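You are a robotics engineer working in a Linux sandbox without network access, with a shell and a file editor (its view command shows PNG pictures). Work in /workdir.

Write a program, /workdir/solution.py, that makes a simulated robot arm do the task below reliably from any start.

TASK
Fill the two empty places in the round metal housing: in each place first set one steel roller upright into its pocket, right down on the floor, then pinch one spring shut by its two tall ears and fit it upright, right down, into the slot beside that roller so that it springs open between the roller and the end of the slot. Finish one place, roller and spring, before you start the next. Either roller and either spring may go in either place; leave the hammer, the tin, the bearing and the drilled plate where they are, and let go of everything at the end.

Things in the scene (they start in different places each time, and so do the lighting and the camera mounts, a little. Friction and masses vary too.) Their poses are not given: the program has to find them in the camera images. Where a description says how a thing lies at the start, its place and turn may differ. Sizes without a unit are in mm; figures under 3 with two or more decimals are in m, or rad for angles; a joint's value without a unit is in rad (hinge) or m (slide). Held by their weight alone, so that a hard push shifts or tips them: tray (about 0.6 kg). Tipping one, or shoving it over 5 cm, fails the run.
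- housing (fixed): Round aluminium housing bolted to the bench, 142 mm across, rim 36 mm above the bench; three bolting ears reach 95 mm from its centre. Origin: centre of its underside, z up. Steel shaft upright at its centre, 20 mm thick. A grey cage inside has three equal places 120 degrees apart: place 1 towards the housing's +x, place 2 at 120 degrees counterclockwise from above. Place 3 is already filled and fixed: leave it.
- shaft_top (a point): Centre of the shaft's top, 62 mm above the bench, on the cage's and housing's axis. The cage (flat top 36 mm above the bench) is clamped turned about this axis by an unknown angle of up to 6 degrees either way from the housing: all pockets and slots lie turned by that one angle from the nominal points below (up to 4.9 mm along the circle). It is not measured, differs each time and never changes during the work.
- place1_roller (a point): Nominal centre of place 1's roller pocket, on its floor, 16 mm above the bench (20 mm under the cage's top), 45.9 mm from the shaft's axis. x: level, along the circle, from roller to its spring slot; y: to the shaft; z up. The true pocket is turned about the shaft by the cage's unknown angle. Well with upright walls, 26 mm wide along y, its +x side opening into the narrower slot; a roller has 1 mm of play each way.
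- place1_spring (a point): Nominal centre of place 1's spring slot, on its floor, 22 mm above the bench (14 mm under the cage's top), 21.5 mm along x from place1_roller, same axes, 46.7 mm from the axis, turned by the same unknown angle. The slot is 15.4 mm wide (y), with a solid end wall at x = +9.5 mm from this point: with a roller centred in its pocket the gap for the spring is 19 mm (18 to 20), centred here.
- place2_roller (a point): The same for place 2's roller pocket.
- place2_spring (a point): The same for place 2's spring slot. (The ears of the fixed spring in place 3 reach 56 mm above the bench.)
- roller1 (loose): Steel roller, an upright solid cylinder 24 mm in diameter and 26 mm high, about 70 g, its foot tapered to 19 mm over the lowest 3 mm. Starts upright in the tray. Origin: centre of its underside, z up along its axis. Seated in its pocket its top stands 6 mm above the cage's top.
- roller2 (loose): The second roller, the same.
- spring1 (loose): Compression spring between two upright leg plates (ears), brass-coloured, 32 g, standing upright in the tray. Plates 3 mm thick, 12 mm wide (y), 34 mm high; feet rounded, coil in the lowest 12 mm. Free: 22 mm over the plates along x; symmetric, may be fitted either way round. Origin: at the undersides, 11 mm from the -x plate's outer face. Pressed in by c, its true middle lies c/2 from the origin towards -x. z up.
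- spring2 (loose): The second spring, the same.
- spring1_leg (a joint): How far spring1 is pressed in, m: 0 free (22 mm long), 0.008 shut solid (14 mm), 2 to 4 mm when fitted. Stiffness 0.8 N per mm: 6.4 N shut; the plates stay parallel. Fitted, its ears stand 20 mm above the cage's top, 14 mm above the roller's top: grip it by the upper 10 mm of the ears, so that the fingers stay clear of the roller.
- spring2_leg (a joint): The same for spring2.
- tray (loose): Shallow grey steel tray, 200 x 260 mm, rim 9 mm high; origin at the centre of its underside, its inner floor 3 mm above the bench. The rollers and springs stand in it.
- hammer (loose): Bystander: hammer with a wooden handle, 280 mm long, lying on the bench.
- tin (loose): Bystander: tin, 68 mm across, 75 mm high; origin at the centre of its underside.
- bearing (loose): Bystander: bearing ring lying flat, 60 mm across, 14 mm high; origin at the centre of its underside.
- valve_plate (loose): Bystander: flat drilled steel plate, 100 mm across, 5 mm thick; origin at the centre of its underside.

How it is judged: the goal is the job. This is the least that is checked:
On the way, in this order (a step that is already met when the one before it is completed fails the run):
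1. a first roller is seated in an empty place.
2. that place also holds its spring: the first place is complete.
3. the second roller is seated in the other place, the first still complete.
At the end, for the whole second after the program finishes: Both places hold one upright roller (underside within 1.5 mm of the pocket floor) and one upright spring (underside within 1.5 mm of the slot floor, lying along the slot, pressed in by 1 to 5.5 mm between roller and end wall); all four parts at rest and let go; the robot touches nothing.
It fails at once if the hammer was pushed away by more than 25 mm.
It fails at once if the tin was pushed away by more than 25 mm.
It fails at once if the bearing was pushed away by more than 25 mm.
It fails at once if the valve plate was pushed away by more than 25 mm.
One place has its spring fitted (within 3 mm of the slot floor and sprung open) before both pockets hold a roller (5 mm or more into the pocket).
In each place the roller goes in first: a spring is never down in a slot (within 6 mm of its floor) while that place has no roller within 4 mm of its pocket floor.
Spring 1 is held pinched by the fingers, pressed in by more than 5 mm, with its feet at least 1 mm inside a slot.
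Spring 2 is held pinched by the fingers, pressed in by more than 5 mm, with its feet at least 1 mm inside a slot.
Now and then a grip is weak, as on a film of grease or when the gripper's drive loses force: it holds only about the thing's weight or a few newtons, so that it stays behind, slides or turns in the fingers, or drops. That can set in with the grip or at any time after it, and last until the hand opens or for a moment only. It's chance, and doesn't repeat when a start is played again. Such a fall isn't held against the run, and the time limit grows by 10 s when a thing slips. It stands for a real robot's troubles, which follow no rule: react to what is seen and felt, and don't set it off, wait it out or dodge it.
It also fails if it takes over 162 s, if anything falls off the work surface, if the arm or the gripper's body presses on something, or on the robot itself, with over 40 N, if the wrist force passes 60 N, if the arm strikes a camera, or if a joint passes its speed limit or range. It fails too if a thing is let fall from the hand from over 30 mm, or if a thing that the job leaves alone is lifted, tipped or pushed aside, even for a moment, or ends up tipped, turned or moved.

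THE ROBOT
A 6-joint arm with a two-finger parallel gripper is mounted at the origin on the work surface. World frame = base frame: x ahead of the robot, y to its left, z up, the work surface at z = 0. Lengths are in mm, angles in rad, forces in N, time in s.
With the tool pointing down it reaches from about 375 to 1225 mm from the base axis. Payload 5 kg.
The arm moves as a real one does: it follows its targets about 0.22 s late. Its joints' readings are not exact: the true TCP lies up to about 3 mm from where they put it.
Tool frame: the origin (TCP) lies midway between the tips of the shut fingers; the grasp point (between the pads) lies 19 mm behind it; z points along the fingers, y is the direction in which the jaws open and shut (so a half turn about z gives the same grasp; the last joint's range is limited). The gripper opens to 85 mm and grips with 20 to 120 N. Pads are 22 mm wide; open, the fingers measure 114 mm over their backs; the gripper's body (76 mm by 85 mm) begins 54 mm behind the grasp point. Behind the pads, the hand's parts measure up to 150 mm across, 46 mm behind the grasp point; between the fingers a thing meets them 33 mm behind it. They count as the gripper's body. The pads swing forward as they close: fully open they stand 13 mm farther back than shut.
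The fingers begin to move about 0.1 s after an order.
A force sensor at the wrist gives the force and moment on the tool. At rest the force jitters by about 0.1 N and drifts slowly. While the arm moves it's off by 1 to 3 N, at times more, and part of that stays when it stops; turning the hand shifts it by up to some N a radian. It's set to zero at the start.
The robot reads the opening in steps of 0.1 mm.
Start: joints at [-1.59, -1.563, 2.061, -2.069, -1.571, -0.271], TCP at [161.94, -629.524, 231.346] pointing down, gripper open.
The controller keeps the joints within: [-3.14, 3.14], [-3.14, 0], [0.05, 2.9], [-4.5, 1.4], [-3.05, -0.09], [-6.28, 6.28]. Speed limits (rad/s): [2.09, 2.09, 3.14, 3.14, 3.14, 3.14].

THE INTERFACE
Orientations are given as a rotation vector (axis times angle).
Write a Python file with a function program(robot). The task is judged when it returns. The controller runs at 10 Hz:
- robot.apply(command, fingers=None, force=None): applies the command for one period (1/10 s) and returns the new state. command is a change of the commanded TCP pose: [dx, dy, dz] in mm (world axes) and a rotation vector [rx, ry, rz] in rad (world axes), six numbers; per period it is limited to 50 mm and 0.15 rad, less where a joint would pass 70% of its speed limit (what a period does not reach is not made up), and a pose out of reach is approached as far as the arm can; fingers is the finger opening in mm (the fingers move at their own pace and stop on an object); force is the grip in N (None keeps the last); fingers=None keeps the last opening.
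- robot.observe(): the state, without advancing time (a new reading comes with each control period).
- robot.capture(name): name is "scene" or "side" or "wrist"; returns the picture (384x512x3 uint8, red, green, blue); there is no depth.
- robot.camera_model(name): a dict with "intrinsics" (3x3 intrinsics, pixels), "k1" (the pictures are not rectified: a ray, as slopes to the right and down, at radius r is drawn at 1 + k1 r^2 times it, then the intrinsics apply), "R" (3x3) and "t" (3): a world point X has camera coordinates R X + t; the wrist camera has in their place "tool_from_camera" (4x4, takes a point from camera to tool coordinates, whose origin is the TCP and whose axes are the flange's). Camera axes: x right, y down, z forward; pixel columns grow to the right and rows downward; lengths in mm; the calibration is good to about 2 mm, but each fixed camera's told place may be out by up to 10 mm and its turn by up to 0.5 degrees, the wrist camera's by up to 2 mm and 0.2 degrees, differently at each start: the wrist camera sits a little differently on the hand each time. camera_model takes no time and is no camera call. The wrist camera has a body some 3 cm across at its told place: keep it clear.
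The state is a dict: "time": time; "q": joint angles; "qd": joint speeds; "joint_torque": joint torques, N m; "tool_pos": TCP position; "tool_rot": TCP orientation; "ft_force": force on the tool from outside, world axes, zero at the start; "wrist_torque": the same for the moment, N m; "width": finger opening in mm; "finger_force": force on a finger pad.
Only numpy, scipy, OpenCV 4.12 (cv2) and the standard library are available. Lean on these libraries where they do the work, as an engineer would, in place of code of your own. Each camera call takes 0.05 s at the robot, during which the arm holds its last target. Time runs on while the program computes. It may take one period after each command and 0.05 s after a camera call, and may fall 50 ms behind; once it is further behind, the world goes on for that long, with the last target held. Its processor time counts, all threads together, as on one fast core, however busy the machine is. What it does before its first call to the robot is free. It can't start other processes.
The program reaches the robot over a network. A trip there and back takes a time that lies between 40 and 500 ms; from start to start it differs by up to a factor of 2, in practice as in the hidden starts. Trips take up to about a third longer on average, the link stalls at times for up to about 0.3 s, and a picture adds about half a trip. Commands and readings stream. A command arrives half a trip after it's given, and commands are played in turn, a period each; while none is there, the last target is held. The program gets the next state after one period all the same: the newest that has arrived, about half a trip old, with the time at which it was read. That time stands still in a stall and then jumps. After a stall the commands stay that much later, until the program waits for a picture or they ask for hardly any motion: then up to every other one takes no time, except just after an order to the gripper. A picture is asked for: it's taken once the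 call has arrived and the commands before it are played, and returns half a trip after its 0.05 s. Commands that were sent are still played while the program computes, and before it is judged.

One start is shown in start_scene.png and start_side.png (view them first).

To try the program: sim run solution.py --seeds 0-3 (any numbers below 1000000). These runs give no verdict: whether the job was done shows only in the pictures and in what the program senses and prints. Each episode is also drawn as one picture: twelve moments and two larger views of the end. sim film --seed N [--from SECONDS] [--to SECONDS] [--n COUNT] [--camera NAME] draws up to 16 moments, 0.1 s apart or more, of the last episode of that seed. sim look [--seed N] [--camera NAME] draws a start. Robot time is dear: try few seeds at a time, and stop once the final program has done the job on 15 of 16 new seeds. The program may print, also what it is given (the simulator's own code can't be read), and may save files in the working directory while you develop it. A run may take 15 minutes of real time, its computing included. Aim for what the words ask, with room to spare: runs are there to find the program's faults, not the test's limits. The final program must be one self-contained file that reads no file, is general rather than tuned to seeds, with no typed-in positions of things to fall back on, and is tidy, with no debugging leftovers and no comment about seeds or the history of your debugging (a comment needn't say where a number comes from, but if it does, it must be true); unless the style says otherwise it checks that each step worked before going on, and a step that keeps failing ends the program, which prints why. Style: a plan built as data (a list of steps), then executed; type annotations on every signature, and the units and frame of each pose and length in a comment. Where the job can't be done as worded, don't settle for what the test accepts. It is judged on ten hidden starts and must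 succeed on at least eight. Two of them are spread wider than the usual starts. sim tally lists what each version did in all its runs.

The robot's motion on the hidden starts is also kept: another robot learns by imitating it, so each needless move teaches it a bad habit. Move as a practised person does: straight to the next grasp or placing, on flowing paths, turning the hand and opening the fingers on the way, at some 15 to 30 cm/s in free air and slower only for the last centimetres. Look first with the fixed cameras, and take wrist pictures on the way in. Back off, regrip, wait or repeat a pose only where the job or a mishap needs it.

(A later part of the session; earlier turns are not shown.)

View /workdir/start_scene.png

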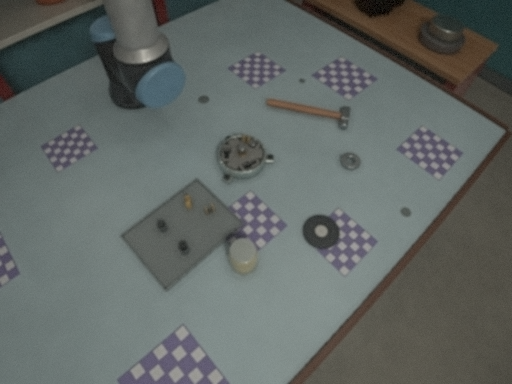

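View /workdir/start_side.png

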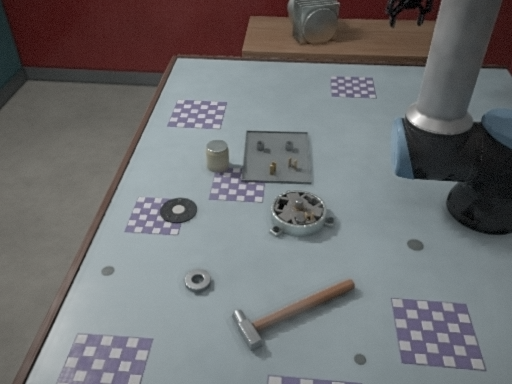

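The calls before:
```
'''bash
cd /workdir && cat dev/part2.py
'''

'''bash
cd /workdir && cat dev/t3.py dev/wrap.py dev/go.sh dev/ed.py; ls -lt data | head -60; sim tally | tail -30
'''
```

```text


# ---------------------------------------------------------------- moving

PERIOD = 0.1                    # s
FREE_SPEED = 190.0              # mm/s, mean over a leg in free air
TURN_SPEED = 0.8                # rad/s, mean over a leg
YAW_LIMIT = 5.55                # rad either way, world; keeps the last joint within its range
TRAVEL_HEIGHT = 106.0           # world z of the TCP, at which a held part clears everything on the bench
GRIP_FORCE, FIRM_GRIP = 20.0, 15.0  # N on a pad: ordered, and the least that counts as firm
TOUCH, BUMP = 3.0, 8.0          # N upwards: felt while creeping, and felt at speed


@dataclass(frozen=True)
class Leg:
    """One smooth stretch of a path."""
    pose: Sequence[float]       # where it ends: a hand pose, whose lean may be left out
    speed: float = FREE_SPEED   # mm/s, mean
    overlap: float = 0.0        # s by which it starts before the leg ahead of it has ended
    fingers: float | None = None  # opening ordered at its start, mm


def orientation(pose: Array) -> Rotation:
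    """The tool's orientation in the world at a hand pose."""
    return Rotation.from_euler("xyz", [np.pi, pose[4], pose[3]])


class Arm:
    """The robot, commanded by hand poses [x, y, z, yaw, lean] of the TCP in the world.

    At zero lean the tool points down and its x axis lies at the yaw; a positive lean lowers the camera's side.
    """

    def __init__(self, robot: Any) -> None:
        self.robot = robot
        self.state = robot.observe()
        self.pose = self.reading(0.0)                   # the commanded hand pose
        self.model = robot.camera_model("wrist")
        self.mount = calibrate_wrist(robot.capture("wrist"), self.model)    # camera's pose in the tool frame
        self.rest_force = 0.0                           # N, world z
        self.last_held = self.state["tool_pos"]         # world point of the TCP when the pads last felt something

    @property
    def push(self) -> float:
        """Upward force on the tool (N) since it last stood free."""
        return self.state["ft_force"][2] - self.rest_force

    def reading(self, near_yaw: float) -> Array:
        """The hand pose last read, its yaw within half a turn of `near_yaw`."""
        _, lean, yaw = Rotation.from_rotvec(self.state["tool_rot"]).as_euler("xyz")
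        return np.array([*self.state["tool_pos"], near_yaw + wrap(yaw - near_yaw), lean])

    def nearest(self, yaw: float, period: float = 2 * np.pi) -> float:
        """The equivalent yaw nearest to the present one that leaves the last joint within its range."""
        yaw = self.pose[3] + wrap(yaw - self.pose[3], period)
        return yaw if abs(yaw) < YAW_LIMIT or abs(yaw - self.pose[3]) < 0.2 else yaw - np.sign(yaw) * period

    def command(self, pose: Array, fingers: float | None = None) -> None:
        """Sends one period's target."""
        spin = (orientation(pose) * orientation(self.pose).inv()).as_rotvec()
        self.state = self.robot.apply([*(pose - self.pose)[:3], *spin], fingers, None if fingers is None else GRIP_FORCE)
        self.pose = pose
        if self.state["finger_force"] > 0.3:
            self.last_held = self.state["tool_pos"]

    def hold(self, seconds: float, fingers: float | None = None, until: Callable[[], bool] = lambda: False) -> bool:
        """Stays put for at most that long; True if `until` came true."""
        for period in range(round(seconds / PERIOD)):
            self.command(self.pose, None if period else fingers)
            if until():
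                return True
        return False

    def glide(self, legs: Sequence[Leg], stop: Callable[[], bool] = lambda: False) -> bool:
        """Follows overlapping legs as one flowing path; False if `stop` ended it early."""
        origin = self.pose
        changes = np.diff([origin, *((*leg.pose, 0.0)[:5] for leg in legs)], axis=0)
        starts, spans, end = [], [], 0.0
        for leg, change in zip(legs, changes):
            distance = np.linalg.norm(change[:3])
            spans.append(max(distance / leg.speed, np.sqrt(distance / 200), np.linalg.norm(change[3:]) / TURN_SPEED, PERIOD))
            starts.append(max([end - leg.overlap, 0.0] + starts))
            end = max(end, starts[-1] + spans[-1])
        orders = [(start, leg.fingers) for start, leg in zip(starts, legs) if leg.fingers is not None]
        for now in PERIOD * np.arange(1, np.ceil(end / PERIOD) + 1):
            done = 0.5 - 0.5 * np.cos(np.pi * np.clip((now - np.array(starts)) / spans, 0, 1))
            self.command(origin + done @ changes, orders.pop(0)[1] if orders and orders[0][0] < now else None)
            if stop():
                return False
        return True

    def travel(self, goal: Sequence[float], fingers: float | None = None, stop: Callable[[], bool] = lambda: False) -> bool:
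        """Goes up, across and down to a hand pose, with rounded corners; False if `stop` ended it early."""
        x, y, z, yaw, lean = self.pose                  # world, mm and rad
        near = np.hypot(goal[0] - x, goal[1] - y) < 25 and abs(goal[3] - yaw) < 0.3
        height = max(goal[2], z if near else TRAVEL_HEIGHT)
        return self.glide([Leg([x, y, max(z, min(height, TRAVEL_HEIGHT)), yaw, lean]),
                           Leg([goal[0], goal[1], height, *goal[3:]], overlap=0.35, fingers=fingers),
                           Leg(goal, 90.0, overlap=0.35)], stop)

    def feel_down(self, lowest: float, speed: float, stop: Callable[[], bool] = lambda: False) -> bool:
        """Creeps down (mm/s) to world z `lowest` at most, and eases off to where it touched; True if it did."""
        def done() -> bool:
            return self.push > TOUCH or stop()

        while self.pose[2] > lowest and not done():
            self.command(self.pose - [0, 0, speed * PERIOD, 0, 0])
        if not done():
            self.hold(0.8, until=done)
        touched = self.push > TOUCH
        if touched:
            self.ease_off()
        return touched

    def ease_off(self, clearance: float = 0.0) -> None:
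        """Takes back the descent that was commanded beyond the last reading, and `clearance` mm more."""
        self.command(np.array([*self.pose[:2], self.state["tool_pos"][2] + clearance, *self.pose[3:]]))

    def grip(self, narrowest: float, widest: float, opening: float) -> bool:
        """Shuts the fingers, once more if the grip is weak; True if they hold firmly between the two widths (mm)."""
        def firm() -> bool:
            return self.state["finger_force"] > FIRM_GRIP and narrowest < self.state["width"] < widest

        self.hold(0.2)
        for _ in range(2):
            self.hold(0.4, 0.0)
            if self.hold(1.0, until=firm):
                return True
            empty = self.state["width"] < narrowest
            self.hold(0.6, opening)
            if empty:
                break
        return False

    def settle(self) -> None:
        """Waits until the arm has all but caught up, and makes up for commands that the controller cut short."""
        def caught_up() -> bool:
            error = self.reading(self.pose[3]) - self.pose
            return np.linalg.norm(error[:3]) < 3.0 and np.linalg.norm(error[3:]) < 0.015

        for _ in range(3):
            if self.hold(2.5, until=caught_up):
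                return
            goal, self.pose = self.pose, self.reading(self.pose[3])
            self.glide([Leg(goal, 60.0)])
        raise Failure("the arm does not reach its target")

    def look(self) -> View:
        """A wrist picture in the world frame, taken standing free."""
        self.settle()
        image = self.robot.capture("wrist")
        self.state = self.robot.observe()
        self.rest_force = self.state["ft_force"][2]
        tool = np.eye(4)
        tool[:3, :3], tool[:3, 3] = Rotation.from_rotvec(self.state["tool_rot"]).as_matrix(), self.state["tool_pos"]
        return View.at(image, self.model, tool @ self.mount)

    def fixed_views(self) -> list[View]:
        """Pictures of the side and the scene camera, in the world frame."""
        models = {name: self.robot.camera_model(name) for name in ("side", "scene")}
        return [View(self.robot.capture(name), m["intrinsics"], m["k1"], m["R"], m["t"]) for name, m in models.items()]


# ---------------------------------------------------------------- the job

SURVEY_HEIGHT = 180.0           # world z of the TCP from which the wrist camera sees the whole tray
PICK_HOVER = 42.0               # mm of the TCP above a part's top for the picture before gripping
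FIRST_HOVER = 31.0              # mm of the first part above its fitted height, the cage being only roughly known
FEEL_BIAS = 0.5                 # mm by which a part's floor is felt higher than it is seen
PICK_LEAN = np.radians(-52.0)   # lean at which a lying part is taken; a quarter turn on, it stands
LIKE_A_PART = 0.43              # least quality of a sighting that is followed up
MAX_DETOURS = 8                 # for one part


@dataclass(frozen=True)
class Step:
    """One entry of the plan: the name of a method of Job, and the part and the place (0 or 1) that it is about."""
    action: str
    kind: Kind | None = None
    place: int | None = None


@dataclass(frozen=True)
class Detour:
    """Why a part's remaining steps cannot follow, and the actions that replace them."""
    reason: str
    actions: tuple[str, ...]


INSTALL = ("pick", "carry", "fit")
STAND = ("stand_up", "check_standing", *INSTALL)
RETRY = ("put_back", *INSTALL)
REFIT = {ROLLER: ("regrip", "press"), SPRING: ("regrip", "carry", "fit")}


class Job:
    """What is known of the scene, and the actions. An action returns None if it worked, or else a Detour."""

    def __init__(self, robot: Any) -> None:
        self.arm = Arm(robot)
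        views = self.arm.fixed_views()
        self.tray = find_tray(views)                    # level pose of its rim
        self.cage = find_cage(views)                    # level pose of the cage frame
        self.loose: dict[Kind, list[Array]] = {ROLLER: [], SPRING: []}  # level poses of waiting parts' tops
        self.fitted: list[tuple[Kind, int]] = [(ROLLER, 2), (SPRING, 2)]  # places count from 0
        self.origin = self.tray                         # level pose of the top of the part in work, where it stood
        self.last_seen = self.tray[:3]                  # world point from which to search for that part
        self.dropped: Sighting | None = None

    @property
    def tray_floor(self) -> float:
        """World z."""
        return self.tray[2] - TRAY_RIM + TRAY_FLOOR

    def facing(self, place: int) -> float:
        """Yaw that has the jaws along a place's slot and the camera over the cage."""
        return self.arm.nearest(self.cage[3] + place * THIRD + np.pi)

    def seat(self, kind: Kind, place: int) -> Array:
        """World point of a fitted part's top."""
        return placed(turn(place * THIRD) @ kind.seat, self.cage)

    def fitted_hand(self, step: Step) -> Array:
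        """Level pose of the TCP when it holds the step's part on its floor."""
        point = self.seat(step.kind, step.place) + [0, 0, FEEL_BIAS - step.kind.grip_depth]
        return np.append(point, self.facing(step.place))

    def waiting(self) -> Array:
        """World (x, y) of all the waiting parts."""
        return np.array([pose[:2] for poses in self.loose.values() for pose in poses]).reshape(-1, 2)

    def lost(self, kind: Kind) -> bool:
        """The fingers have closed well past the part's width."""
        return self.arm.state["width"] < kind.held_width - 4.0

    def unpinched(self, kind: Kind) -> bool:
        """A spring has pushed the fingers apart."""
        return kind is SPRING and self.arm.state["width"] > SPRING_SHUT + 0.5

    def missing(self, reason: str, point: Array) -> Detour:
        """The part is somewhere around a world point."""
        self.last_seen = np.array(point[:3])
        return Detour(reason, ("search",))

    def slipped_out(self, step: Step) -> Detour:
        """What to do about a part that has left the fingers, by where that happened."""
        kind, where = step.kind, self.arm.last_held
        off_seat = np.linalg.norm(where[:2] - self.seat(kind, step.place)[:2])
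        if np.linalg.norm(where - self.origin[:3]) < 15:
            self.loose[kind].append(self.origin)
            return Detour(f"the {kind.name} stayed behind", INSTALL)
        if off_seat < 2.5:
            return Detour(f"the {kind.name} slipped into its well", REFIT[kind])
        if kind is ROLLER and off_seat < 15:
            return Detour("the roller fell on the edge of its pocket", ("regrip", *RETRY))
        return self.missing(f"the {kind.name} was dropped", where)

    # ---- the planned actions

    def survey(self, step: Step) -> None:
        """Finds the parts from above the tray, on the way to the first of them."""
        yaw = self.arm.pose[3] + np.clip(self.facing(step.place) - self.arm.pose[3], -1.5, 1.5)
        self.arm.glide([Leg([*placed([-32, 0, 0], [*self.tray[:3], yaw])[:2], SURVEY_HEIGHT, yaw])])
        view = self.arm.look()
        self.tray = measure_tray(view, self.tray)
        self.tray[2] = (self.tray[2] + TRAY_RIM) / 2    # the seen and the nominal height are about equally good
        self.loose = survey_tray(view, self.tray)

    def choose_grasp(self, kind: Kind, place: int) -> tuple[int, float]:
        """Index of the waiting part, and the yaw, that take least travel and turning and leave the fingers room."""
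        here, there = self.arm.pose[3], self.facing(place)
        options = []
        for index, part in enumerate(self.loose[kind]):
            others = self.waiting()[np.any(self.waiting() != part[:2], axis=1)]
            way = np.linalg.norm(part[:2] - self.arm.pose[:2]) + np.linalg.norm(part[:2] - self.cage[:2])
            period = np.pi if kind is SPRING else np.pi / 12
            for yaw in self.arm.nearest(part[3] + np.pi / 2, period) + period * np.arange(-12, 13):
                outside = np.maximum(np.abs((others - part[:2]) @ turn(yaw)[:2, :2]) - [11, 31], 0)  # of the open fingers
                crowding = np.maximum(20 - np.linalg.norm(outside, axis=1), 0).sum()
                if abs(yaw) < YAW_LIMIT:
                    options.append((way + 60 * ((yaw - here) ** 2 + (yaw - there) ** 2) + 100 * crowding, index, yaw))
        return min(options)[1:]

    def pick(self, step: Step) -> Detour | None:
        """Grips an upright part by its top."""
        kind, arm = step.kind, self.arm
        if not self.loose[kind]:
            return self.missing(f"no {kind.name} is in sight", self.tray)
        index, yaw = self.choose_grasp(kind, step.place)
        part = self.loose[kind].pop(index)
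        arm.travel([*part[:2], part[2] + PICK_HOVER, yaw], kind.approach_width)
        self.origin, quality = kind.measure(arm.look(), part[:3], 14.0)
        if quality < CLEAR_FIT:
            return self.missing(f"the {kind.name} does not stand where it did", part)
< truncated lines 295-366 >
...   def empty() -> bool:
            return arm.state["width"] < 6.0

        if not arm.travel(goal, stop=empty):
            return False
        arm.settle()
        arm.hold(0.2, until=empty)
        arm.rest_force = arm.state["ft_force"][2]
        arm.feel_down(lowest, speed, empty)
        held = not empty()
        arm.hold(0.4, opening)
        return held

    def put_back(self, step: Step) -> Detour | None:
        """Stands the held part where it came from, to grip it anew."""
        kind = step.kind
        x, y, top, along = self.origin                  # world, mm and rad
        yaw = self.arm.nearest(along + np.pi / 2, np.pi) if kind is SPRING else self.arm.pose[3]
        # A weak grip yields, so it may go straight back; a firm one may by now sit some mm deeper on the part.
        deeper, speed = (0.0, 5.0) if self.arm.state["finger_force"] < FIRM_GRIP else (14.0, 1.8)
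        if not self.set_down([x, y, top + 2, yaw], top - kind.grip_depth - deeper, kind.approach_width + 4, speed):
            return self.slipped_out(step)
        self.loose[kind].append(self.origin)
        return None

    def regrip(self, step: Step) -> Detour | None:
        """Grips a part that is in, or on the edge of, its well."""
        kind, arm = step.kind, self.arm
        x, y, z, yaw = self.fitted_hand(step)           # world, mm and rad
        seat, opening = self.seat(kind, step.place), 44.0 if kind is ROLLER else kind.approach_width
        if arm.state["finger_force"] > 0.3:
            arm.hold(0.4, opening)
        if kind is SPRING:
            arm.travel([x, y, seat[2] + PICK_HOVER, yaw], opening)
            rise, quality = measure_rise(arm.look(), seat)
            if quality < CLEAR_FIT:
                return self.missing("the spring does not stand in its slot", seat)
            z += max(rise, 0.0)
        arm.travel([x, y, z + 20, yaw], opening)
        if not arm.glide([Leg([x, y, z, yaw], 12.0)], lambda: arm.push > BUMP):
            arm.ease_off(8.0)
            return self.missing(f"the {kind.name} is in the fingers' way", seat)
        if not arm.grip(kind.held_width - 2, kind.held_width + 10, opening):
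            return self.missing(f"the {kind.name} is not in its well", seat)
        return None

    def press(self, step: Step) -> None:
        """Makes sure that a roller gripped in its pocket is on the floor, and lets go."""
        self.arm.settle()
        self.arm.feel_down(self.fitted_hand(step)[2] - step.kind.overtravel, 1.0)
        self.let_go(step)

    def bolts(self) -> Array:
        """World points of the housing's bolting ears, to within the cage's unknown turn."""
        return placed([turn(k * THIRD) @ [-83, 0, -20] for k in range(3)], self.cage)

    def floor_at(self, point: Array) -> float:
        """World z of what lies under a world point."""
        if np.linalg.norm(point[:2] - self.cage[:2]) < HOUSING_RADIUS:
            return self.cage[2]
        in_tray = np.all(np.abs((point[:2] - self.tray[:2]) @ turn(self.tray[3])[:2, :2]) < TRAY_INSIDE)
        return self.tray_floor if in_tray else self.tray_floor - TRAY_FLOOR

    def candidates(self, view: View, kind: Kind) -> list[Sighting]:
        """Things that look like the missing part and are not accounted for, the likeliest first."""
        known = [(np.append(point, 20.0), 20.0) for point in self.waiting()]    # world points and radii
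        if kind is ROLLER:      # the housing's dark hollows and bolts would pass for one
            known += [(self.cage[:3], HOUSING_RADIUS + 4)] + [(point, 19.0) for point in self.bolts()]
        else:                   # the shaft's bush is of brass too
            known += [(self.cage[:3], 20.0)] + [(self.seat(*p) - [0, 0, 8], 16.0) for p in self.fitted if p[0] is SPRING]
        grid = Grid.around(self.last_seen, 250.0, 2.0, 15.0)
        points = grid.points()
        picture, pixels = grid.draw(view, view.blue() if kind is ROLLER else view.brass()), view.project(points)
        if kind is ROLLER:      # dark, once its highlights are taken out
            picture = -cv2.morphologyEx(picture, cv2.MORPH_OPEN, np.ones((7, 7), np.uint8))
        blobs = cv2.GaussianBlur(picture, (0, 0), 3.5) - cv2.GaussianBlur(picture, (0, 0), 9.0)
        blobs[np.any((pixels < 5) | (pixels > [506, FINGERTIP_ROW + 8]), axis=2)] = -1
        for point, radius in known:
            blobs[np.linalg.norm(points - view.on_level(view.project(point), grid.z), axis=2) < 1.05 * radius] = -1
        sightings = []
        for point, cell in grid.peaks(blobs, 10, 22.0):
            raised = view.on_level(pixels[cell], self.cage[2] + 12)
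            near = raised if self.floor_at(raised) == self.cage[2] else point
            sighting = identify(view, kind, near, self.floor_at(near), np.radians(15))
            if all(np.linalg.norm(sighting.pose[:2] - other[:2]) > radius - 4 for other, radius in known):
                far = np.linalg.norm(sighting.pose[:2] - self.last_seen[:2])
                sightings.append(replace(sighting, quality=sighting.quality - far / 1500))
        return sorted((s for s in sightings if s.quality > LIKE_A_PART), key=lambda s: -s.quality)

    def search(self, step: Step) -> Detour:
        """Looks for the missing part around where it was last seen, from both sides if need be, then from close above it."""
        kind, arm = step.kind, self.arm
        for half_turns in (0, 1):
            yaw = arm.nearest(arm.pose[3] + half_turns * np.pi)
            arm.travel([*placed([-30, 0, 0], [*self.last_seen, yaw])[:2], SURVEY_HEIGHT + 30, yaw], 85.0)
            wide = arm.look()
            for rough in self.candidates(wide, kind)[:2]:
                arm.travel([*placed([-70, 0, 0], [*rough.pose[:3], yaw])[:2], 85.0, yaw])
                close = arm.look()
                found = identify(close, kind, rough.pose, self.floor_at(rough.pose), np.radians(5))
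                if found.quality > LIKE_A_PART:
                    return self.follow_up(step, found, [wide, close])
        raise Failure(f"the {kind.name} that slipped is nowhere to be seen")

    def follow_up(self, step: Step, found: Sighting, views: Sequence[View]) -> Detour:
        """What to do with a part that was found."""
        kind = step.kind
        if found.stance == "upright":
            if np.linalg.norm(found.pose[:2] - self.seat(kind, step.place)[:2]) < 3:
                return Detour(f"the {kind.name} stands in its well", REFIT[kind])
            if found.floor != self.cage[2]:
                self.loose[kind].append(np.array([*found.pose[:2], found.floor + kind.height, found.pose[3]]))
                return Detour(f"the {kind.name} was found upright", INSTALL)
        if kind is SPRING:
            self.dropped = orient_spring(views, found)
        else:                   # its ends look alike: take the one with more room for its top
            self.dropped = replace(found, pose=max(found.pose, found.pose + [0, 0, 0, np.pi], key=self.leaning_room))
        if found.floor == self.tray_floor and self.leaning_room(self.dropped.pose) > -5:
            return Detour(f"the {kind.name} lies {found.stance}", STAND)
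        return Detour(f"the {kind.name} has to be moved before it can be stood up", ("shift", "search"))

    def leaning_room(self, lying: Array) -> float:
        """Room to spare (mm) for the hand leaning over a lying part's level pose.

        It must miss the waiting parts, stay over the tray, where nothing tall stands, and keep away from the base.
        """
        def along(*distances: float) -> Array:
            return placed([[d, 0, 0] for d in distances], lying)[:, :2]

        def gap(points: Array) -> float:
            return np.linalg.norm(points[:, None] - self.waiting(), axis=2).min(initial=200.0)

        in_tray = np.abs((along(0, 130) - self.tray[:2]) @ turn(self.tray[3])[:2, :2])
        return min(gap(along(-15, 10, 35)) - 45, gap(along(55, 75, 95)) - 58,
                   (TRAY_INSIDE - in_tray - [[35], [15]]).min(), np.linalg.norm(along(230, -180), axis=1).min() - 400)

    def grasp_from_above(self, kind: Kind) -> tuple[float, float, float]:
        """Yaw, opening and world z of the TCP for the dropped part that keep the fingers off what is around it."""
        part = self.dropped
        corners = (kind.solids @ kind.stances[part.stance].T).reshape(-1, 3)
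        discs = [(point, 13.0) for point in self.waiting()]     # world (x, y) and radius of obstacles
        if part.floor == self.cage[2]:
            discs += [(self.cage[:2], 10.0)] + [(self.seat(*p)[:2], 11.0) for p in self.fitted if p[0] is SPRING]
        else:
            discs += [(self.cage[:2], HOUSING_RADIUS)] + [(point[:2], 13.0) for point in self.bolts()]
        options = []
        for preference, jaws in enumerate((0, 1) if part.stance != "upright" else (1, 0)):     # axis in the part's frame
            opening, yaw = np.ptp(corners[:, jaws]) + 10, part.pose[3] + (1 - jaws) * np.pi / 2
            tips = placed([[x, side * (opening / 2 + y), 0] for x in (-11, 0, 11) for y in (0, 5, 10) for side in (-1, 1)],
                          [*part.pose[:3], yaw])[:, :2]
            room = min(np.linalg.norm(tips - centre, axis=1).min() - radius for centre, radius in discs)
            past_rim = (np.abs((tips - self.tray[:2]) @ turn(self.tray[3])[:2, :2]) - TRAY_INSIDE).max(1)
            on_rim = bool(np.any(np.abs(past_rim - 1.5) < 6))
            z = part.floor + (8.0 if part.floor == self.cage[2] else 4.0)       # a fitted roller stands out by 6
            options.append((min(room, 3.0) - on_rim + 0.5 * preference, self.arm.nearest(yaw, np.pi), opening,
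                            max(z, self.tray[2] + 1.5) if on_rim else z))
        return max(options)[1:]

    def shift(self, step: Step) -> Detour | None:
        """Moves the dropped part, as it lies, to where the tray has room for standing it up."""
        arm, (x, y, _, along), floor = self.arm, self.dropped.pose, self.dropped.floor
        # Level poses all over the tray.
        spots = [np.append(placed([u, v, 0], self.tray), yaw) for u in np.arange(-54, 55, 18)
                 for v in np.arange(-84, 85, 21) for yaw in np.arange(0, 2 * np.pi, np.pi / 12)]
        spot = max(spots, key=lambda pose: min(self.leaning_room(pose), 18) - abs(wrap(pose[3] - along)))
        if self.leaning_room(spot) < 0:
            raise Failure(f"there is no room to stand the {step.kind.name} up")
        yaw, opening, z = self.grasp_from_above(step.kind)
        arm.travel([x, y, floor + 42, yaw], opening)
        if not arm.glide([Leg([x, y, z + 5, yaw], 20), Leg([x, y, z, yaw], 6, 0.3)], lambda: arm.push > BUMP):
            arm.ease_off(1.5)
        height = arm.pose[2] - floor                    # mm of the TCP above the part's floor
        if not arm.grip(8.0, opening - 4, opening):
            return self.missing(f"the dropped {step.kind.name} could not be gripped", self.dropped.pose)
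        slack = 24.0 if floor == self.cage[2] else 2.0  # mm; taken from the cage, it may hang askew
        goal = [*spot[:2], self.tray_floor + height + slack, arm.nearest(yaw + spot[3] - along)]
        if not self.set_down(goal, self.tray_floor + 2, opening):
            return self.missing(f"the {step.kind.name} was dropped", arm.last_held)
        self.last_seen = spot[:3]
        return None

    def stand_up(self, step: Step) -> Detour | None:
        """Grips a lying part with the hand leaning over its top end, swings it upright and sets it down."""
        kind, arm, floor = step.kind, self.arm, self.tray_floor
        above_foot, above_floor = 13.0, 11.0            # mm; where the TCP goes on the lying part
        x, y, _ = placed([above_foot - kind.height / 2, 0, 0], self.dropped.pose)
        yaw, upright = arm.nearest(self.dropped.pose[3] + np.pi), PICK_LEAN + np.pi / 2
        if abs(arm.pose[4]) < 0.1:
            arm.travel([x, y, floor + 90, yaw], 38.0)
        arm.travel([x, y, floor + 45, yaw, PICK_LEAN])
        arm.settle()
        arm.glide([Leg([x, y, floor + above_floor, yaw, PICK_LEAN], 30)])
        if not arm.grip(8.0, 27.0, 38.0):
            return self.missing(f"the lying {kind.name} could not be gripped", self.dropped.pose)
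        goal = [x, y, floor + above_foot + 4, yaw, upright]
        arm.glide([Leg([x, y, floor + 35, yaw, PICK_LEAN]), Leg([x, y, floor + 35, yaw, upright], overlap=0.2),
                   Leg(goal, 30, 0.2)])
        if not self.set_down(goal, floor + above_foot - 3, 38.0):
            return self.missing(f"the {kind.name} was dropped", arm.last_held)
        return None

    def check_standing(self, step: Step) -> Detour | None:
        """Rights the hand over a part just stood up. A shallow pinch tells a roller's top from its tapered foot."""
        kind, arm = step.kind, self.arm
        x, y, _, yaw, lean = arm.pose                   # world, mm and rad
        top = self.tray_floor + kind.height             # world z
        arm.glide([Leg([x, y, top + 20, yaw, lean]), Leg([x, y, top + 20, yaw], overlap=0.2)])
        if kind is ROLLER:
            arm.glide([Leg([x, y, top - 2.3, yaw], 25)])
            if not arm.grip(14.0, 26.0, 38.0):
                return self.missing("the roller was not stood up", arm.pose)
            arm.hold(0.2)
            tapered = arm.state["width"] < kind.held_width - 1.9
            arm.hold(0.4, 38.0)
            if tapered:
                return Detour("the roller stands on its head", ("stand_up", *STAND))
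        along = yaw + (np.pi / 2 if self.dropped.stance == "on its side" else 0.0)
        self.loose[kind].append(np.array([x, y, top, along]))
        return None


def make_plan(job: Job) -> list[Step]:
    """The steps of the job, beginning with the place that needs less turning of the hand."""
    places = sorted((0, 1), key=lambda place: abs(job.facing(place) - job.arm.pose[3]))
    return [Step("survey", place=places[0]),
            *(Step(action, kind, place) for place in places for kind in (ROLLER, SPRING) for action in INSTALL),
            Step("inspect")]


def execute(job: Job, plan: list[Step]) -> None:
    """Runs the steps in turn. A detour replaces the steps that are left for its part."""
    detours: Counter = Counter()
    while plan:
        step, *plan = plan
        detour = getattr(job, step.action)(step)
        if detour is None:
            continue
        part = (step.kind, step.place)
        detours[part] += 1
        if detours[part] > MAX_DETOURS:
            raise Failure(f"too many tries in place {step.place + 1}: {detour.reason}")
        print(f"Place {step.place + 1}: {detour.reason}.")
        plan = [replace(step, action=action) for action in detour.actions] + [s for s in plan if (s.kind, s.place) != part]


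def program(robot: Any) -> None:
    try:
        job = Job(robot)
        execute(job, make_plan(job))
    except Failure as failure:
        print(f"Stopped: {failure}.")
    else:
        print("Both places are filled.")
```

```text
import sys,glob,time;sys.path.insert(0,'dev')
from t1 import *
def wv(im,m,s,T):
    W=np.eye(4);W[:3,:3]=Rotation.from_rotvec(s['tool_rot']).as_matrix();W[:3,3]=s['tool_pos'];return View.at(im,m,W@T)
def crop(v,c,pts,h=32,S=5,g=1.5):
    im=cv2.resize(np.clip(v.image*g,0,255).astype(np.uint8),None,fx=S,fy=S,interpolation=cv2.INTER_CUBIC);dots(im,v,pts,S=S)
    return cv2.getRectSubPix(im,(2*h*S,2*h*S),tuple(np.rint(v.project(c[:3])*S)))
if __name__=='__main__':
  rows=[]
  for k in (0,1):
    d=pickle.load(open(f'data/start{k}.pkl','rb'));m=d['wrist_m'];T=calibrate_wrist(d['wrist'],m);e=pickle.load(open(f'data/ex{k}.pkl','rb'))
    v=wv(e['shots'][0][0],m,e['shots'][0][1],T);tr=measure_tray(v,np.array([[430,-220,6,.1],[567,-197,6,-.1]][k]))
    ro,sp=survey_tray(v,tr);a=[];b=[]
    for im,s in e['shots'][0:3]:
        v=wv(im,m,s,T)
        for p,_ in ro:
            p,q=measure_roller(v,p[:3],6);a.append(crop(v,p,np.r_[placed(circle(12,24),p),placed(circle(12,24),p-[0,0,23,0])]))
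        for p,_ in sp:
            p,q=measure_spring(v,p[:3],6);b.append(crop(v,p,placed(spring_plates(22),p)))
    rows+=[np.hstack(a),np.hstack(b)]
  cv2.imwrite('m1.png',np.vstack(rows)[...,::-1])

import pickle, os, time, traceback, json
np.set_printoptions(precision=2, suppress=True)
class Rec:
    def __init__(s,r): s.r=r;s.log=[];s.pics=[];s.m={};s.act=None;s.n=0;s.count=Counter();s.drops=[]
    def apply(s,c,fingers=None,force=None):
        s.n+=1
        for a,k,nth,at in s.drops:
            if s.act==(a,k) and s.count[s.act]==nth:
                if s.n==at: fingers=34;print('  inject',a,k,s.r.observe()['tool_pos'])
                if s.n==at+2: fingers=0
        st=s.r.apply(c,fingers,force);s.log.append((list(c),fingers,st));return st
    def observe(s): return s.r.observe()
    def camera_model(s,n): s.m[n]=s.r.camera_model(n);return s.m[n]
    def capture(s,n):
        im=s.r.capture(n);s.pics.append((n,im,s.r.observe(),len(s.log)));return im
_program=program;KEY=[]
def program(robot):
    r=Rec(robot);key='%d'%abs(robot.camera_model('scene')['t'][0]*1000);print('key',key)
    KEY.append(key);r.drops=json.load(open('dev/drops.json')).get(key,[]);snaps=[]
    def wrapa(name):
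        f=getattr(Job,name)
        def g(self,step):
            r.act=(name,step.kind.name if step.kind else None);r.count[r.act]+=1;r.n=0
            snaps.append((name,r.act[1],step.place,len(r.pics),dict(tray=self.tray.copy(),cage=self.cage.copy(),last_seen=np.array(self.last_seen),loose={k.name:list(v) for k,v in self.loose.items()},fitted=[(k.name,p) for k,p in self.fitted])))
            if name not in INSTALL+('survey',): print('  >',name,'t=%.1f'%self.arm.state['time'],'pic',len(r.pics))
            o=f(self,step)
            if name in('fit','press'): print('  ',name,step.kind.name,'dz %.2f'%(self.arm.pose[2]-self.fitted_hand(step)[2]),'F %.1f'%self.arm.push,SL[-1:] )
            if name=='check_standing': print('   w',[round(s['width'],1) for c,f,s in r.log[-9:]])
            return o
        setattr(Job,name,g)
    for n in 'survey pick carry fit inspect put_back regrip press search shift stand_up check_standing'.split(): wrapa(n)
    SL=[];G=globals();ms=G['measure_slip'];idf=Job.follow_up;cd=Job.candidates
    def ms2(*a): o=ms(*a);SL.append(np.round(o,2).tolist());return o
    G['measure_slip']=ms2
    Q={};fe=G['fit_edges'];import sys
    def fe2(*a,**k): o=fe(*a,**k);Q.setdefault(sys._getframe(1).f_code.co_name,[]).append(round(o[1],2));return o
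    G['fit_edges']=fe2
    mr=G['measure_rise']
    def mr2(*a): o=mr(*a);print('   rise',o);return o
    G['measure_rise']=mr2
    def fu(self,step,found,views): print('   found',found);return idf(self,step,found,views)
    def cd2(self,v,k): o=cd(self,v,k);print('   cand',[(round(c.quality,2),c.stance,c.pose[:2].round().tolist()) for c in o[:3]]);return o
    Job.follow_up=fu;Job.candidates=cd2
    try: _program(r)
    except Exception: print(traceback.format_exc())
    print({k:min(v) for k,v in Q.items()})
    pickle.dump(dict(log=r.log,pics=r.pics,m=r.m,snaps=snaps),open(f'data/run_{key}.pkl','wb'))
cd /workdir; cat dev/part1.py dev/part2.py > solution.py; cat solution.py dev/wrap.py > dev/run.py; sim run dev/run.py --seeds $1 | grep -v -e printed: | sed 's/(forces smoothed.*limit)//'
class F:
    def __init__(s,p): s.p=p;s.s=open(p).read()
    def rep(s,a,b):
        assert s.s.count(a)==1,(s.s.count(a),a)
        s.s=s.s.replace(a,b)
    def between(s,a,b,new):
        i=s.s.index(a);j=s.s.index(b,i);s.s=s.s[:i]+new+s.s[j:]
    def save(s): open(s.p,'w').write(s.s)
total 288564
-rw-r--r-- 1 agent agent  8573046 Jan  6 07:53 run_428509.pkl
-rw-r--r-- 1 agent agent 10433955 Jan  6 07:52 run_459567.pkl
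-rw-r--r-- 1 agent agent  9206067 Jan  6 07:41 run_409597.pkl
-rw-r--r-- 1 agent agent  7981081 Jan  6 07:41 run_485795.pkl
-rw-r--r-- 1 agent agent  7965531 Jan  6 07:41 run_420130.pkl
-rw-r--r-- 1 agent agent  7964286 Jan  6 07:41 run_424586.pkl
-rw-r--r-- 1 agent agent 10414085 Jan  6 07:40 run_459934.pkl
-rw-r--r-- 1 agent agent 11212303 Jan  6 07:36 run_458177.pkl
-rw-r--r-- 1 agent agent 11946044 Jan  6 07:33 run_434967.pkl
-rw-r--r-- 1 agent agent 15010002 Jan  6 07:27 drop_f.pkl
-rw-r--r-- 1 agent agent 11492143 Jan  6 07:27 drop_e.pkl
-rw-r--r-- 1 agent agent 15010002 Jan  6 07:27 run_429632.pkl
-rw-r--r-- 1 agent agent  6025581 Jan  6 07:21 drop_d.pkl
-rw-r--r-- 1 agent agent 18629477 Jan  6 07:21 drop_c.pkl
-rw-r--r-- 1 agent agent 18629477 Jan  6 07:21 run_432297.pkl
-rw-r--r-- 1 agent agent  8548477 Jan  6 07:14 drop_b.pkl
-rw-r--r-- 1 agent agent  8552831 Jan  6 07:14 drop_a.pkl
-rw-r--r-- 1 agent agent  7979695 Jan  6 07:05 run_467162.pkl
-rw-r--r-- 1 agent agent  7961635 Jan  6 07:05 run_404028.pkl
-rw-r--r-- 1 agent agent  7973073 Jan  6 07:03 run_454840.pkl
-rw-r--r-- 1 agent agent 10296669 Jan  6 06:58 run_438432.pkl
-rw-r--r-- 1 agent agent  4782686 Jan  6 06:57 run_462401.pkl
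-rw-r--r-- 1 agent agent  1771297 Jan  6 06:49 start_485341.pkl
-rw-r--r-- 1 agent agent  1771297 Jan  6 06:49 start_488959.pkl
-rw-r--r-- 1 agent agent  1771297 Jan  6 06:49 start_429461.pkl
-rw-r--r-- 1 agent agent  1771297 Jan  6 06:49 start_427772.pkl
-rw-r--r-- 1 agent agent  1771297 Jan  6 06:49 start_468189.pkl
-rw-r--r-- 1 agent agent  1771297 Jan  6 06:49 start_438580.pkl
-rw-r--r-- 1 agent agent  1771297 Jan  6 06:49 start_462336.pkl
-rw-r--r-- 1 agent agent  1771297 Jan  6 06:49 start_472053.pkl
-rw-r--r-- 1 agent agent  1771297 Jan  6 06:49 start_420130.pkl
-rw-r--r-- 1 agent agent  1771297 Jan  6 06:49 start_424586.pkl
-rw-r--r-- 1 agent agent  1771297 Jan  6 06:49 start_485795.pkl
-rw-r--r-- 1 agent agent  1771297 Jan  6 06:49 start_409597.pkl
-rw-r--r-- 1 agent agent  1771297 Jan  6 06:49 start_404028.pkl
-rw-r--r-- 1 agent agent  1771297 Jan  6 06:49 start_467162.pkl
-rw-r--r-- 1 agent agent  1771297 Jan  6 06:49 start_459934.pkl
-rw-r--r-- 1 agent agent  1771297 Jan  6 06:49 start_458177.pkl
-rw-r--r-- 1 agent agent  1771297 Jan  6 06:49 start_434967.pkl
-rw-r--r-- 1 agent agent  1771297 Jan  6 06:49 start_429632.pkl
-rw-r--r-- 1 agent agent  1771297 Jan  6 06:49 start_454840.pkl
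-rw-r--r-- 1 agent agent  1771297 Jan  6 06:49 start_432297.pkl
-rw-r--r-- 1 agent agent  9487798 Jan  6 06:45 cal1.pkl
-rw-r--r-- 1 agent agent  9487241 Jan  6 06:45 cal0.pkl
-rw-r--r-- 1 agent agent  5423337 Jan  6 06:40 ex1.pkl
-rw-r--r-- 1 agent agent  5422179 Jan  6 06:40 ex0.pkl
-rw-r--r-- 1 agent agent  1771297 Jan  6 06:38 start1.pkl
-rw-r--r-- 1 agent agent  1771297 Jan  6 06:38 start0.pkl
versions 1-3: 6 runs
version 4, dev/p0.py: 20 runs, on seeds 2-21; peak wrist force 0 N, highest fall 0 mm, largest shift of a thing to be left alone 0 mm
version 5, dev/run.py: 2 runs, on seeds 0-1; peak wrist force 5 N, highest fall 0 mm, largest shift of a thing to be left alone 0 mm
version 6, dev/run.py: 2 runs, on seeds 0-1; peak wrist force 26 N, highest fall 0 mm, largest shift of a thing to be left alone 0 mm
version 7, dev/run.py: 8 runs, on seeds 2-9; peak wrist force 23 N, highest fall 0 mm, largest shift of a thing to be left alone 0 mm
version 8, dev/run.py: 2 runs, on seeds 2-3; peak wrist force 5 N, highest fall 40 mm, largest shift of a thing to be left alone 0 mm
version 9, dev/run.py: 3 runs, on seeds 2-4; peak wrist force 5 N, highest fall 3 mm, largest shift of a thing to be left alone 0 mm
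version 10, dev/run.py: 2 runs, on seeds 2-3; peak wrist force 42 N, highest fall 60 mm, largest shift of a thing to be left alone 8 mm
version 11, dev/run.py: 3 runs, on seeds 3-5; peak wrist force 60 N, highest fall 69 mm, largest shift of a thing to be left alone 0 mm
version 12, dev/run.py: 3 runs, on seeds 3,5-6; peak wrist force 24 N, highest fall 70 mm, largest shift of a thing to be left alone 0 mm
version 13, dev/run.py: 5 runs, on seeds 7,10-13; peak wrist force 17 N, highest fall 0 mm, largest shift of a thing to be left alone 0 mm
version 14, solution.py as it stands: 16 runs, on seeds 100-115; peak wrist force 22 N, highest fall 0 mm, largest shift of a thing to be left alone 0 mm
version 15, dev/run.py: 2 runs, on seeds 110,112; peak wrist force 25 N, highest fall 0 mm, largest shift of a thing to be left alone 0 mm
```

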